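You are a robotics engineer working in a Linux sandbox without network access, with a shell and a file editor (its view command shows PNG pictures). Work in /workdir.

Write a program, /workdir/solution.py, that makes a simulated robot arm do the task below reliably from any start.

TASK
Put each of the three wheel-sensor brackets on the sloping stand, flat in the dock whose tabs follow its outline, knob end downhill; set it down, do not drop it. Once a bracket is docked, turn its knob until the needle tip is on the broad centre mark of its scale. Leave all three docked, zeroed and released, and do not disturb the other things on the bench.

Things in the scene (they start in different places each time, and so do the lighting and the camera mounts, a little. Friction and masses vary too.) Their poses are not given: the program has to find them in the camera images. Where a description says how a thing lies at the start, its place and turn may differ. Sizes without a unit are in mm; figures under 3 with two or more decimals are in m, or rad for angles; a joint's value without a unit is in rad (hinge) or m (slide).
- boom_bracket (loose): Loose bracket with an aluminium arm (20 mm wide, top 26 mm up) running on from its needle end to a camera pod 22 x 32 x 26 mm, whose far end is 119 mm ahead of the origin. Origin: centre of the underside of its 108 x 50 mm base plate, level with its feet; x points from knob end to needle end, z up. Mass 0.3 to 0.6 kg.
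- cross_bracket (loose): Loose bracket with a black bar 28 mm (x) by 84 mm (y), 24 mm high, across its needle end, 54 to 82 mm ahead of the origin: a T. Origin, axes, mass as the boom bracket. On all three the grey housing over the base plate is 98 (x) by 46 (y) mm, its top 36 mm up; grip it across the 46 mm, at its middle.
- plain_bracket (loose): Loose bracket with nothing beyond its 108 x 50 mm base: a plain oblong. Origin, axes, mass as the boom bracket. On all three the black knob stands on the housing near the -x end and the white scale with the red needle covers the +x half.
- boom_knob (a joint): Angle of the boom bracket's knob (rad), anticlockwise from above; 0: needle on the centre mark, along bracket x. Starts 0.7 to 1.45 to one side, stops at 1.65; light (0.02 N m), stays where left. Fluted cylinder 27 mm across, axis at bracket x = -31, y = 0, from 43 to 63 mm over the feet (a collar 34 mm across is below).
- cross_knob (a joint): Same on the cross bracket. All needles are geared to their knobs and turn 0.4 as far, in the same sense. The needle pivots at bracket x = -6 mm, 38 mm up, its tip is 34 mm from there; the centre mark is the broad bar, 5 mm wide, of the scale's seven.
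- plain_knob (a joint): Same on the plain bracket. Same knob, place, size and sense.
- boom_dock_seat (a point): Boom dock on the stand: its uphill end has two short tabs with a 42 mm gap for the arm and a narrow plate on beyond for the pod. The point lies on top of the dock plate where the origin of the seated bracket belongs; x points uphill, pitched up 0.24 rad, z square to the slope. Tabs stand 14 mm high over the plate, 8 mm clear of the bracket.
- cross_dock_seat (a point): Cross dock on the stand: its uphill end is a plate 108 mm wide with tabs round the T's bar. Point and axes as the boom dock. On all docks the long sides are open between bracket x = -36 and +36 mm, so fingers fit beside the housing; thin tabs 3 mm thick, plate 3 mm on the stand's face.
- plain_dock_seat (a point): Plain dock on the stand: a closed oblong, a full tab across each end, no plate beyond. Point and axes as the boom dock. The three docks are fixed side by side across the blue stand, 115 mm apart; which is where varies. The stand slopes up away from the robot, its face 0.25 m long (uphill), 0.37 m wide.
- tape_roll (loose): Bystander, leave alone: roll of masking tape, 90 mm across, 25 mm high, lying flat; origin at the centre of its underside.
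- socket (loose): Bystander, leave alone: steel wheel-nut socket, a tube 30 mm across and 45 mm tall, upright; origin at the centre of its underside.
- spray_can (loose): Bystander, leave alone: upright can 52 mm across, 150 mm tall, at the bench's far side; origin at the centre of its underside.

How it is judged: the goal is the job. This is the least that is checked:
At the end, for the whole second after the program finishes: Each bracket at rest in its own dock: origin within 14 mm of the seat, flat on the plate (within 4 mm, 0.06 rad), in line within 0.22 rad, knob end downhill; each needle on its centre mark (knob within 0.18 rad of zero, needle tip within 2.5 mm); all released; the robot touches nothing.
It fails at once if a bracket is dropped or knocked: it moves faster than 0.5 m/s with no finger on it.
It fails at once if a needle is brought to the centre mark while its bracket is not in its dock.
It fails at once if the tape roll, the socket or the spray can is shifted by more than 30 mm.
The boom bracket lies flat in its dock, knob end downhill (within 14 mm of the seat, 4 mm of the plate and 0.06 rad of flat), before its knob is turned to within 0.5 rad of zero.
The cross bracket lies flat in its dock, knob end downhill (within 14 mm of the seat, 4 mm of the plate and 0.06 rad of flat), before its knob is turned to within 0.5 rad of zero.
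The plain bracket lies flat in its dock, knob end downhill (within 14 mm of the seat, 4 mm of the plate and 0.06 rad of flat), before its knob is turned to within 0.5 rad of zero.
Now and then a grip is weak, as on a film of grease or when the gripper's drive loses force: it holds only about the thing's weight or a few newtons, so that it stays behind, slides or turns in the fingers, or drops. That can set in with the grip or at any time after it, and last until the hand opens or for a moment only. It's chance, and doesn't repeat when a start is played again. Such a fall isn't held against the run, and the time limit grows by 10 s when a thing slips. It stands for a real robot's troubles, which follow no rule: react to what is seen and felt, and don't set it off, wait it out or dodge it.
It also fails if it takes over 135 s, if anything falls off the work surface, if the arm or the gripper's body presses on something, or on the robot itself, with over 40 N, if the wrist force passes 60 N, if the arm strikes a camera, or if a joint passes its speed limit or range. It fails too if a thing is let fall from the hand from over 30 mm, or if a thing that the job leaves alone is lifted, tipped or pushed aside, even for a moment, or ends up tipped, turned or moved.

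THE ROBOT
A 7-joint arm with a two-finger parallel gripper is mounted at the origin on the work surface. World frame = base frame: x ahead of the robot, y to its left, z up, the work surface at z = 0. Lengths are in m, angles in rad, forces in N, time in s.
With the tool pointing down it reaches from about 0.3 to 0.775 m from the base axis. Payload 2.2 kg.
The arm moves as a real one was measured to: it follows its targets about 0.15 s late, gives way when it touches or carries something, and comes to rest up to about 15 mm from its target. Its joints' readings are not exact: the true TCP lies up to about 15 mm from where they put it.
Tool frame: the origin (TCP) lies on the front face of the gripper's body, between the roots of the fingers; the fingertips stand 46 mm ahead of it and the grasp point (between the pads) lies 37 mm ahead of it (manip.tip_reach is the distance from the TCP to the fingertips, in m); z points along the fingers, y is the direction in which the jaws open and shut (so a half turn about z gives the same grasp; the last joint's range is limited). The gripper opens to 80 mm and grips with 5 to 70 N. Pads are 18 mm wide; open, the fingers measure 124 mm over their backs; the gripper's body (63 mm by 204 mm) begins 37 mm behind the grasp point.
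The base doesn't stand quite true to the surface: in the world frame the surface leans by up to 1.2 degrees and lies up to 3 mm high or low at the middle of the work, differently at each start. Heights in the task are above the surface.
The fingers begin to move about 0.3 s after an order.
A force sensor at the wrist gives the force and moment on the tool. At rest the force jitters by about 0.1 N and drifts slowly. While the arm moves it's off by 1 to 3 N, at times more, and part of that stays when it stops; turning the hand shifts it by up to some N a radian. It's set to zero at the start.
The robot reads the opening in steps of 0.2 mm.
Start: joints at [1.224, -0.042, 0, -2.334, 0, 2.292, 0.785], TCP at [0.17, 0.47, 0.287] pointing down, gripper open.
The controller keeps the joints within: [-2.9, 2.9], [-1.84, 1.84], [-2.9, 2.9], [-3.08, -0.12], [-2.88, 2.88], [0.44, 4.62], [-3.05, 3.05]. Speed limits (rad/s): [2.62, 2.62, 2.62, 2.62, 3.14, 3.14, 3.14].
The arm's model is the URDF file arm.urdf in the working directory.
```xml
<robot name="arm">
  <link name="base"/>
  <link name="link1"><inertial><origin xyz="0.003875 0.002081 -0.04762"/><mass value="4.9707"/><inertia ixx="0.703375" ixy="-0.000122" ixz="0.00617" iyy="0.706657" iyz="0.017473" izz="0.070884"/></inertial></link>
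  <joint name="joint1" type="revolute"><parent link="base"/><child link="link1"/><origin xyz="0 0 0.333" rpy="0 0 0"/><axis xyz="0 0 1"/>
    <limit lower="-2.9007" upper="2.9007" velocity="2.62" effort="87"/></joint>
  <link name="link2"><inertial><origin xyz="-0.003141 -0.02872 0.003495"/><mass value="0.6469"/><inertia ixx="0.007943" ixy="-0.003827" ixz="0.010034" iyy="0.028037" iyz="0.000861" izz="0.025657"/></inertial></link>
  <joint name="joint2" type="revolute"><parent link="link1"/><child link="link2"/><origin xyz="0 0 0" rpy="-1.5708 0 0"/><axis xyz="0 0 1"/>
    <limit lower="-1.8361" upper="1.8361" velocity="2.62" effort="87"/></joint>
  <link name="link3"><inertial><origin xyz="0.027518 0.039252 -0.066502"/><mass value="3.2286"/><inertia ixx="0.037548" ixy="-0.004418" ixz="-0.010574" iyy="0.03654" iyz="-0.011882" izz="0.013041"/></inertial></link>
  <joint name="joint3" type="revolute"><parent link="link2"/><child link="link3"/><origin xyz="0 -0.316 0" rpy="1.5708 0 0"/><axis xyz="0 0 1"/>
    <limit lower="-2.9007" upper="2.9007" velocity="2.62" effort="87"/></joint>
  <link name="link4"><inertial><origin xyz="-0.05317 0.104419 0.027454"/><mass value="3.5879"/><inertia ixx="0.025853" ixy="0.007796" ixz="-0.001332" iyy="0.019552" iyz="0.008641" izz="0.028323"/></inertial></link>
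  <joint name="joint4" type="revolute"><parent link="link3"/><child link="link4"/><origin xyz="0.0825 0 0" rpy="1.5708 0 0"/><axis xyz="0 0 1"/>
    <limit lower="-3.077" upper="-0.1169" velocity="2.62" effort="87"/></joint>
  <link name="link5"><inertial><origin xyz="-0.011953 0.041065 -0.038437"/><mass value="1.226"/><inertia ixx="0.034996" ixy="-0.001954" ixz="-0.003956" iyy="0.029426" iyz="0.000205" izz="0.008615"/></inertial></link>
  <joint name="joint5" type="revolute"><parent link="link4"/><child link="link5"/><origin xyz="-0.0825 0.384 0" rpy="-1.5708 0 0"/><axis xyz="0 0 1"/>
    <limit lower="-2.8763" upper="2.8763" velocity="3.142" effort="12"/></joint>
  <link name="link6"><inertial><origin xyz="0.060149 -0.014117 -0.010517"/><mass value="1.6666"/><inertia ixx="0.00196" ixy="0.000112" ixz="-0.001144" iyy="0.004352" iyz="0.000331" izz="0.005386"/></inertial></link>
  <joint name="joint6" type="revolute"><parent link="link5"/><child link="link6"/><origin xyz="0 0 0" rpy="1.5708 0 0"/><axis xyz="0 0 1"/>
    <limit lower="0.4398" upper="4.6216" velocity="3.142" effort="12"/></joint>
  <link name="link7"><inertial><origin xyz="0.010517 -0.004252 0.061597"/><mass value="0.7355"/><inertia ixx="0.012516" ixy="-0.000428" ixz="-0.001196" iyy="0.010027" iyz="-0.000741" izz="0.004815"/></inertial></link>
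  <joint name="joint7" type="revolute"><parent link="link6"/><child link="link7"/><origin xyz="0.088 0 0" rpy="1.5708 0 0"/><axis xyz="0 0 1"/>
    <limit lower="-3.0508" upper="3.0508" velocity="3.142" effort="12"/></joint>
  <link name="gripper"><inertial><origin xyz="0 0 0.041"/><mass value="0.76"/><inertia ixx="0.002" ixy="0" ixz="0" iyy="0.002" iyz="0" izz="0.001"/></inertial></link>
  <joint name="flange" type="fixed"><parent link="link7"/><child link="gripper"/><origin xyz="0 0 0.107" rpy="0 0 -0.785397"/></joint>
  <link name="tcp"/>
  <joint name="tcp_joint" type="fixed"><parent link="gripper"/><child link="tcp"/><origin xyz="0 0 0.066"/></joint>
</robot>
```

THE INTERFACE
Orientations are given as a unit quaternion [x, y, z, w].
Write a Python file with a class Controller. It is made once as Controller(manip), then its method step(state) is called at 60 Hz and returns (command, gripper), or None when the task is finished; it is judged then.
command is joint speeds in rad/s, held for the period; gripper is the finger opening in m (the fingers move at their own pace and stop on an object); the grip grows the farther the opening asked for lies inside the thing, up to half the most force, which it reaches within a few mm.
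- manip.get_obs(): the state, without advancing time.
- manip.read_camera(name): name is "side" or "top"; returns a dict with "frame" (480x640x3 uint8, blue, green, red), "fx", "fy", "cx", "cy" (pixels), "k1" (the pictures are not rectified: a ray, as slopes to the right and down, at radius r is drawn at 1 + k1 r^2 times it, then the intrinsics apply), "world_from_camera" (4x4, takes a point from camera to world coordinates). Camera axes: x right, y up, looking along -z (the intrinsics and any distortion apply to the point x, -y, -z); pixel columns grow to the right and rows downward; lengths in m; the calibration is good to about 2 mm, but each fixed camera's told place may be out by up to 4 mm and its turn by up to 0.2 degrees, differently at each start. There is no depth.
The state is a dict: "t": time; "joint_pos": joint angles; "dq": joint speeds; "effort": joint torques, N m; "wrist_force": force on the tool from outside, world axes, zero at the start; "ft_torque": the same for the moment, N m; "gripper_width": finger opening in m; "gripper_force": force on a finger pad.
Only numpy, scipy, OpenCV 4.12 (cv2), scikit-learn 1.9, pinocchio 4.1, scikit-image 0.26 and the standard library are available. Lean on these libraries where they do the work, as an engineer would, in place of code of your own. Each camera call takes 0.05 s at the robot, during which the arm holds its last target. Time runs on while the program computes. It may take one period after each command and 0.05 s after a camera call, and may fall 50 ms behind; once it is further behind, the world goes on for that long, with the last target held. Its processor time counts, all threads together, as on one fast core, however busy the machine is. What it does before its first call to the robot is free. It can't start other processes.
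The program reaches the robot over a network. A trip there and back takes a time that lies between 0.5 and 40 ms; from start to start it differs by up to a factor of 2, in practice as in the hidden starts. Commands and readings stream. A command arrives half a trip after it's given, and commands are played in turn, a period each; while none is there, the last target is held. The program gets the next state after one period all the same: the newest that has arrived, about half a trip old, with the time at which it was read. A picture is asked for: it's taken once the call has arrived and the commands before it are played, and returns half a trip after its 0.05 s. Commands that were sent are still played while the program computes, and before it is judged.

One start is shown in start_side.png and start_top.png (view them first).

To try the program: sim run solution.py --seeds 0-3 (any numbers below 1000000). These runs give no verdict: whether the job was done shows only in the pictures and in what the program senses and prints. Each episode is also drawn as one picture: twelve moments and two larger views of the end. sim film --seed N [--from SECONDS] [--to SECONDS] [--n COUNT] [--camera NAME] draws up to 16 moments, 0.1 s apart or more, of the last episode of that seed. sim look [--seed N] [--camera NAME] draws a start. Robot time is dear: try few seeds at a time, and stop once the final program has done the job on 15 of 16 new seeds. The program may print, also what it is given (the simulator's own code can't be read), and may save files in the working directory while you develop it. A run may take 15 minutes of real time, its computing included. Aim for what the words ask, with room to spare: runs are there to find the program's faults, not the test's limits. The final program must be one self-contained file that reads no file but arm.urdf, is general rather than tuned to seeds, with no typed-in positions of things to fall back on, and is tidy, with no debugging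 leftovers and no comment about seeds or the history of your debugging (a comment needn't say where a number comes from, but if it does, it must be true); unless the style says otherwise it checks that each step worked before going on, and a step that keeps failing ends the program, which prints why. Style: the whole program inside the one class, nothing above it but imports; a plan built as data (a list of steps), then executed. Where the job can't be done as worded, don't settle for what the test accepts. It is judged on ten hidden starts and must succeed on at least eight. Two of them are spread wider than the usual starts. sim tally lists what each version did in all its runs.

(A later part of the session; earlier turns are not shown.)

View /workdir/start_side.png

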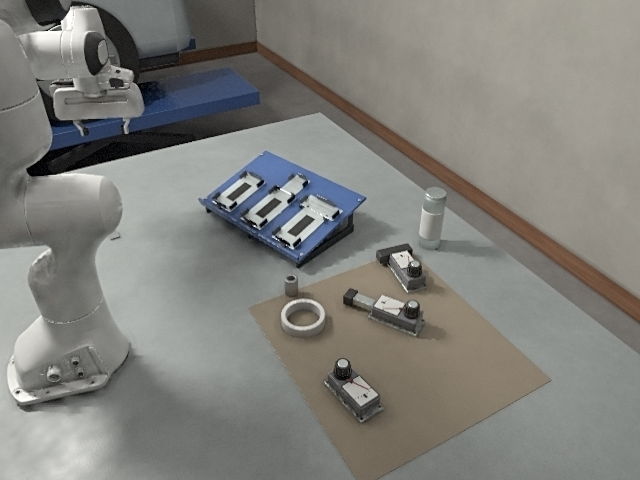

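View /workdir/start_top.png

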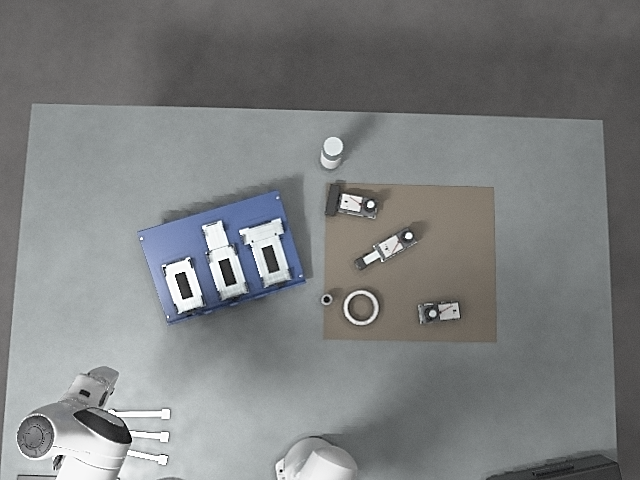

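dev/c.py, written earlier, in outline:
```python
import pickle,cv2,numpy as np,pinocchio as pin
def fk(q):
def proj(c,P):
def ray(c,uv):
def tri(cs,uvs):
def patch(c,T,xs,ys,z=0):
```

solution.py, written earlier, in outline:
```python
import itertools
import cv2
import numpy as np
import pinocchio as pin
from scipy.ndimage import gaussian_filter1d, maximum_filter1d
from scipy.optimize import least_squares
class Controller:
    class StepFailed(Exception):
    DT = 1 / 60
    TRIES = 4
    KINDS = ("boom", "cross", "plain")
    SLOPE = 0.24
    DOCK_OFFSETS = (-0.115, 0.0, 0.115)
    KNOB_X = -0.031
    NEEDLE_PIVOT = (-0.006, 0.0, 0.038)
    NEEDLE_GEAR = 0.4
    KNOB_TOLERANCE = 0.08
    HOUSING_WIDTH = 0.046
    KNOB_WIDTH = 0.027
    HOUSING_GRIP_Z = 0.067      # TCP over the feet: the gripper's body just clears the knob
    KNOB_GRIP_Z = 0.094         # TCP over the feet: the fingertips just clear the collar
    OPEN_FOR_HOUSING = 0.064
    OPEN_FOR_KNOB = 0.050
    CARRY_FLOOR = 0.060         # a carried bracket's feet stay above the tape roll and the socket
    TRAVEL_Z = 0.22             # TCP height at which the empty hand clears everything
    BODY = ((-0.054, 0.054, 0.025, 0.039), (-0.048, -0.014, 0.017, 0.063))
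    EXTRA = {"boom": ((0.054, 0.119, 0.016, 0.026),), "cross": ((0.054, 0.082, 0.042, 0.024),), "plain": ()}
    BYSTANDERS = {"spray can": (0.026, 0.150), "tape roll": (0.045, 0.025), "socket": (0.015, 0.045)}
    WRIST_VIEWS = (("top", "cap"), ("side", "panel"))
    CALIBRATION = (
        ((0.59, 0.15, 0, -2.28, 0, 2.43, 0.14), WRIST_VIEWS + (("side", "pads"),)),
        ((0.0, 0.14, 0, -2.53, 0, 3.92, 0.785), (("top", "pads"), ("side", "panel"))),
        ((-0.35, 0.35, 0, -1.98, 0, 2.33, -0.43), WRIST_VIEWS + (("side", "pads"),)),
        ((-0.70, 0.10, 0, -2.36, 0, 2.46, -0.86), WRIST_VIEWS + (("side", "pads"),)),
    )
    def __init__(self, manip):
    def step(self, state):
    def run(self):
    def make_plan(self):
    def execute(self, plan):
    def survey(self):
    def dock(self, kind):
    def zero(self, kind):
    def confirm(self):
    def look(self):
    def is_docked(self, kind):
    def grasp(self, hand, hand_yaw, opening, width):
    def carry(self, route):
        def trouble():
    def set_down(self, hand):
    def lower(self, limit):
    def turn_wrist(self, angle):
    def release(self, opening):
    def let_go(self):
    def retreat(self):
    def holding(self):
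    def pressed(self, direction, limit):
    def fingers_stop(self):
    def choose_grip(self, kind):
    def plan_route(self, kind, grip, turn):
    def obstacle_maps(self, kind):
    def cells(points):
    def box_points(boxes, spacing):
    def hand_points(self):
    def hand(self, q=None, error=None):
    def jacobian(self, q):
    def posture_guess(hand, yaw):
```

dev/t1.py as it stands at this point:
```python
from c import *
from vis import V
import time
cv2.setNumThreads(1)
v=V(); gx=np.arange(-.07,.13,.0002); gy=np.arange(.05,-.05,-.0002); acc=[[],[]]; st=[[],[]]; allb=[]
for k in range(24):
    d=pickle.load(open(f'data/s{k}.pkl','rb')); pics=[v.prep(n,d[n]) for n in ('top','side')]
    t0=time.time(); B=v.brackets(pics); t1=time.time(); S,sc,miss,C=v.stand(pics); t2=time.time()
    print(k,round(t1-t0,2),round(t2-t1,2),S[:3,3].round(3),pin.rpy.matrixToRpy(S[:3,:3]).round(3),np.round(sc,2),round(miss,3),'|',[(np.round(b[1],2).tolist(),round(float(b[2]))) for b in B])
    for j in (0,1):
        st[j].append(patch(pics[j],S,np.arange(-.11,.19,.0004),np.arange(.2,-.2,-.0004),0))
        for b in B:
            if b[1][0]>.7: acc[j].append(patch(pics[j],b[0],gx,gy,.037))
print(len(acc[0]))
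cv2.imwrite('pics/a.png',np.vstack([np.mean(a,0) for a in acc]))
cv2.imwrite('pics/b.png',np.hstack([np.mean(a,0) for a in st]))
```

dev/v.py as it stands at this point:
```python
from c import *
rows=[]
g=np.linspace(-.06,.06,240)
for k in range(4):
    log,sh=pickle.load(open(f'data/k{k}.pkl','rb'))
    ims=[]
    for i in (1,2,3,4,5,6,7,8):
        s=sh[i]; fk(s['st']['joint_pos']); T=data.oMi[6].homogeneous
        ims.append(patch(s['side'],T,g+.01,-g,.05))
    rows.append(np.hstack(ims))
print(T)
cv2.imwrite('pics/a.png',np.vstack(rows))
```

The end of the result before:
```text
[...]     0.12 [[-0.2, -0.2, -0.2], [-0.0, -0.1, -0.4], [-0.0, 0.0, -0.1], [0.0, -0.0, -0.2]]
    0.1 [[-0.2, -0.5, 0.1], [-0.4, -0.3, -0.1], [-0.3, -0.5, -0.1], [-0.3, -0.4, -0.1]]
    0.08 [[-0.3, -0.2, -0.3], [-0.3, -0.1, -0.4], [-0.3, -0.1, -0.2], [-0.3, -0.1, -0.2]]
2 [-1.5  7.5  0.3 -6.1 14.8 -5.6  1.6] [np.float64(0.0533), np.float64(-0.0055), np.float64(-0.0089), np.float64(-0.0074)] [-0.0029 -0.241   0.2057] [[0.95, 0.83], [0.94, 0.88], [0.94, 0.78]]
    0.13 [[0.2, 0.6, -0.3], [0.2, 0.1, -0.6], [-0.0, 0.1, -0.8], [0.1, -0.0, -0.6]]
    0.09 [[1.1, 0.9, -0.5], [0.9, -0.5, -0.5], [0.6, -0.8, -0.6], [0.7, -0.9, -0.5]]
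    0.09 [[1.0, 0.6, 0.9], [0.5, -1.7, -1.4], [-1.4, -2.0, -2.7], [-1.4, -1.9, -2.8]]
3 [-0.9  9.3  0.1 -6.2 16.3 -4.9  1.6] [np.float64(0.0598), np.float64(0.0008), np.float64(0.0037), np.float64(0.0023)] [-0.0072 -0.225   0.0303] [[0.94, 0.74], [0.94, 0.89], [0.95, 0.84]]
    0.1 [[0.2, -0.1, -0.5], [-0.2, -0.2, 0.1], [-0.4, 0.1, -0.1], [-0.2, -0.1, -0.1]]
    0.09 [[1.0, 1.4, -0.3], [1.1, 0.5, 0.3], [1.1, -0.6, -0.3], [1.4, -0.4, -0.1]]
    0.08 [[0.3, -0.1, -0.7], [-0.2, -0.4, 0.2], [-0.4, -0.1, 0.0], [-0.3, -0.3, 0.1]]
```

```bash
cd /workdir; cat > dev/t3.py <<'E'
import sys; sys.path.insert(0,'/workdir')
from c import *
from solution import Controller
import time
ims=[]
for k in range(24):
    C=Controller(None); d=pickle.load(open(f'data/s{k}.pkl','rb')); pics=[C.develop(n,d[n][:2]) for n in ('top','side')]
    t=[time.time()]
    C.find_stand(pics); C.find_brackets(pics); t.append(time.time()); C.find_bystanders(pics); C.find_seats(pics[0]); t.append(time.time())
    im=cv2.resize(d['top'][0]['frame'],None,fx=1.2,fy=1.2); P=lambda T,p:(C.project(pics[0],T,np.array(p,float))*1.2).astype(np.int32)
    col=dict(boom=(0,0,255),cross=(0,255,0),plain=(0,255,255))
    for n,(r,h) in C.BYSTANDERS.items(): cv2.putText(im,n[:2],tuple(P(np.eye(4),[*C.bystanders[n],h])+[-8,4]),0,.5,(255,0,255),2)
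    C.lookout=C.reference=np.array([1.224,-0.042,0,-2.334,0,2.292,0.785]); info=[]
    if len(C.brackets)==3:
      for a,n in C.make_plan()[:3]:
        T=C.brackets[n]; cv2.arrowedLine(im,tuple(P(T,[-.03,0,.037])),tuple(P(T,[.06,0,.037])),col[n],2)
        try:
            g,y,turn=C.choose_grip(n); r=C.plan_route(n,g,turn)
        except Exception as e: print(e); continue
        pts=np.array([x[:3,3] for x in r[1][0]]); info.append((n,float(g[0,3]),round(float(turn),1),round(float(pts[0,2]-.067),2),round(float(pts[:,2].max()-.067),2),round(float(C.knobs[n]),2)))
        cv2.polylines(im,[P(np.eye(4),pts*[1,1,0]+[0,0,.04])],False,col[n]); C.brackets[n]=C.seats[n]
    t.append(time.time())
    print(k,np.diff(t).round(2),C.bystanders['spray can'],info)
    ims.append(im[130:450,130:680])
cv2.imwrite('pics/a.png',np.vstack([np.hstack(ims[r*4:r*4+4]) for r in range(6)]))
E
python dev/t3.py
```

View /workdir/pics/a.png

```text
0 [0.31 0.12 0.04] [ 0.8  -0.03] [('cross', 0.0, 0.3, 0.07, 0.1, -0.8), ('plain', 0.0, -2.3, 0.06, 0.08, 1.12), ('boom', 0.0, 2.5, 0.06, 0.08, 1.04)]
1 [0.21 0.12 0.04] [ 0.41  -0.282] [('cross', 0.0, 1.7, 0.13, 0.13, -0.97), ('boom', 0.0, 2.9, 0.17, 0.17, 0.98), ('plain', 0.0, 3.7, 0.06, 0.14, 0.99)]
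2 [0.2  0.12 0.04] [ 0.392 -0.093] [('plain', 0.0, 0.4, 0.07, 0.1, 1.09), ('cross', 0.0, 0.8, 0.08, 0.14, -0.8), ('boom', 0.0, 0.8, 0.06, 0.14, 0.96)]
3 [0.25 0.1  0.05] [ 0.797 -0.018] [('cross', 0.014, 1.8, 0.1, 0.11, -1.07), ('boom', 0.0, 0.8, 0.06, 0.14, 1.14), ('plain', 0.0, -0.7, 0.06, 0.15, 1.27)]
4 [0.21 0.11 0.04] [ 0.383 -0.093] [('boom', 0.0, -0.4, 0.06, 0.12, 1.28), ('cross', 0.0, 2.2, 0.07, 0.12, -0.9), ('plain', 0.0, -0.6, 0.06, 0.11, 1.2)]
5 [0.23 0.11 0.04] [ 0.392 -0.066] [('boom', 0.0, 1.4, 0.06, 0.12, 1.14), ('plain', 0.0, 3.7, 0.06, 0.15, 0.83), ('cross', 0.0, 3.7, 0.06, 0.14, -0.8)]
6 [0.26 0.1  0.04] [ 0.821 -0.006] [('boom', 0.0, -1.7, 0.08, 0.12, 0.93), ('plain', 0.0, 2.1, 0.06, 0.1, 0.68), ('cross', 0.0, -0.1, 0.06, 0.15, -0.83)]
7 [0.29 0.13 0.05] [ 0.383 -0.093] [('boom', 0.0, 1.4, 0.06, 0.12, 0.84), ('plain', 0.0, 2.0, 0.06, 0.11, 0.96), ('cross', 0.0, 3.8, 0.06, 0.15, -0.74)]
8 [0.28 0.14 0.04] [0.824 0.009] [('cross', 0.0, 1.0, 0.09, 0.1, -0.95), ('boom', 0.0, -0.2, 0.06, 0.11, 1.35), ('plain', 0.0, 0.6, 0.06, 0.1, 1.32)]
9 [0.39 0.13 0.05] [ 0.773 -0.036] [('cross', 0.0, 1.9, 0.11, 0.11, -1.09), ('plain', 0.0, -0.0, 0.06, 0.15, 1.1), ('boom', 0.0, -0.9, 0.06, 0.1, 0.93)]
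10 [0.33 0.13 0.05] [ 0.362 -0.132] [('boom', 0.0, 3.2, 0.07, 0.14, 1.36), ('plain', 0.0, 4.1, 0.06, 0.13, 0.95), ('cross', 0.0, -1.8, 0.06, 0.15, -0.81)]
11 [0.67 0.13 0.  ] [ 0.794 -0.021] []
12 [0.58 0.13 0.  ] [ 0.656 -0.087] []
13 [0.33 0.13 0.05] [ 0.806 -0.033] [('plain', 0.0, 1.3, 0.06, 0.1, 1.17), ('boom', 0.0, 0.8, 0.1, 0.16, 1.11), ('cross', 0.0, 0.4, 0.06, 0.14, -1.13)]
14 [0.28 0.13 0.05] [0.752 0.018] [('boom', 0.0, 2.1, 0.06, 0.09, 0.83), ('cross', 0.0, -1.0, 0.06, 0.13, -1.32), ('plain', 0.0, 4.0, 0.06, 0.09, 0.86)]
15 [0.29 0.13 0.05] [ 0.848 -0.042] [('cross', 0.0, 2.8, 0.07, 0.12, -1.1), ('plain', 0.0, -0.4, 0.06, 0.1, 0.71), ('boom', 0.0, -1.7, 0.06, 0.1, 1.18)]
16 [0.29 0.13 0.05] [ 0.755 -0.048] [('cross', -0.007, 1.4, 0.12, 0.12, -1.12), ('boom', 0.0, 3.5, 0.06, 0.13, 1.04), ('plain', 0.0, 4.3, 0.06, 0.13, 1.34)]
17 [0.4  0.12 0.05] [ 0.755 -0.033] [('cross', 0.0, -0.6, 0.07, 0.09, -0.96), ('boom', 0.0, 0.6, 0.06, 0.13, 1.06), ('plain', 0.0, 0.5, 0.06, 0.14, 1.0)]
18 [0.28 0.13 0.05] [ 0.854 -0.039] [('plain', 0.0, -0.5, 0.14, 0.14, 0.66), ('boom', 0.0, 1.5, 0.06, 0.14, 1.14), ('cross', 0.0, 1.6, 0.06, 0.13, -1.3)]
19 [0.27 0.12 0.05] [0.839 0.003] [('plain', 0.0, -1.9, 0.13, 0.13, 1.03), ('boom', 0.0, 0.5, 0.06, 0.12, 0.77), ('cross', 0.0, 4.1, 0.06, 0.14, -0.79)]
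20 [0.28 0.13 0.05] [ 0.812 -0.06 ] [('cross', 0.0, 0.2, 0.06, 0.12, -1.02), ('boom', 0.0, 2.2, 0.06, 0.11, 0.83), ('plain', 0.0, 2.3, 0.06, 0.1, 0.86)]
21 [0.24 0.13 0.05] [ 0.431 -0.09 ] [('boom', 0.0, 4.0, 0.06, 0.12, 0.71), ('cross', 0.0, -0.1, 0.06, 0.12, -1.32), ('plain', 0.0, 2.5, 0.06, 0.1, 1.32)]
22 [0.25 0.13 0.05] [ 0.806 -0.066] [('plain', 0.0, -0.6, 0.06, 0.1, 1.31), ('boom', 0.0, 0.5, 0.06, 0.09, 1.13), ('cross', 0.0, 0.6, 0.06, 0.09, -1.38)]
23 [0.24 0.1  0.04] [ 0.752 -0.048] [('plain', 0.0, 1.1, 0.06, 0.09, 0.76), ('cross', 0.0, 3.6, 0.06, 0.1, -0.91), ('boom', 0.0, 1.3, 0.06, 0.15, 0.94)]
```

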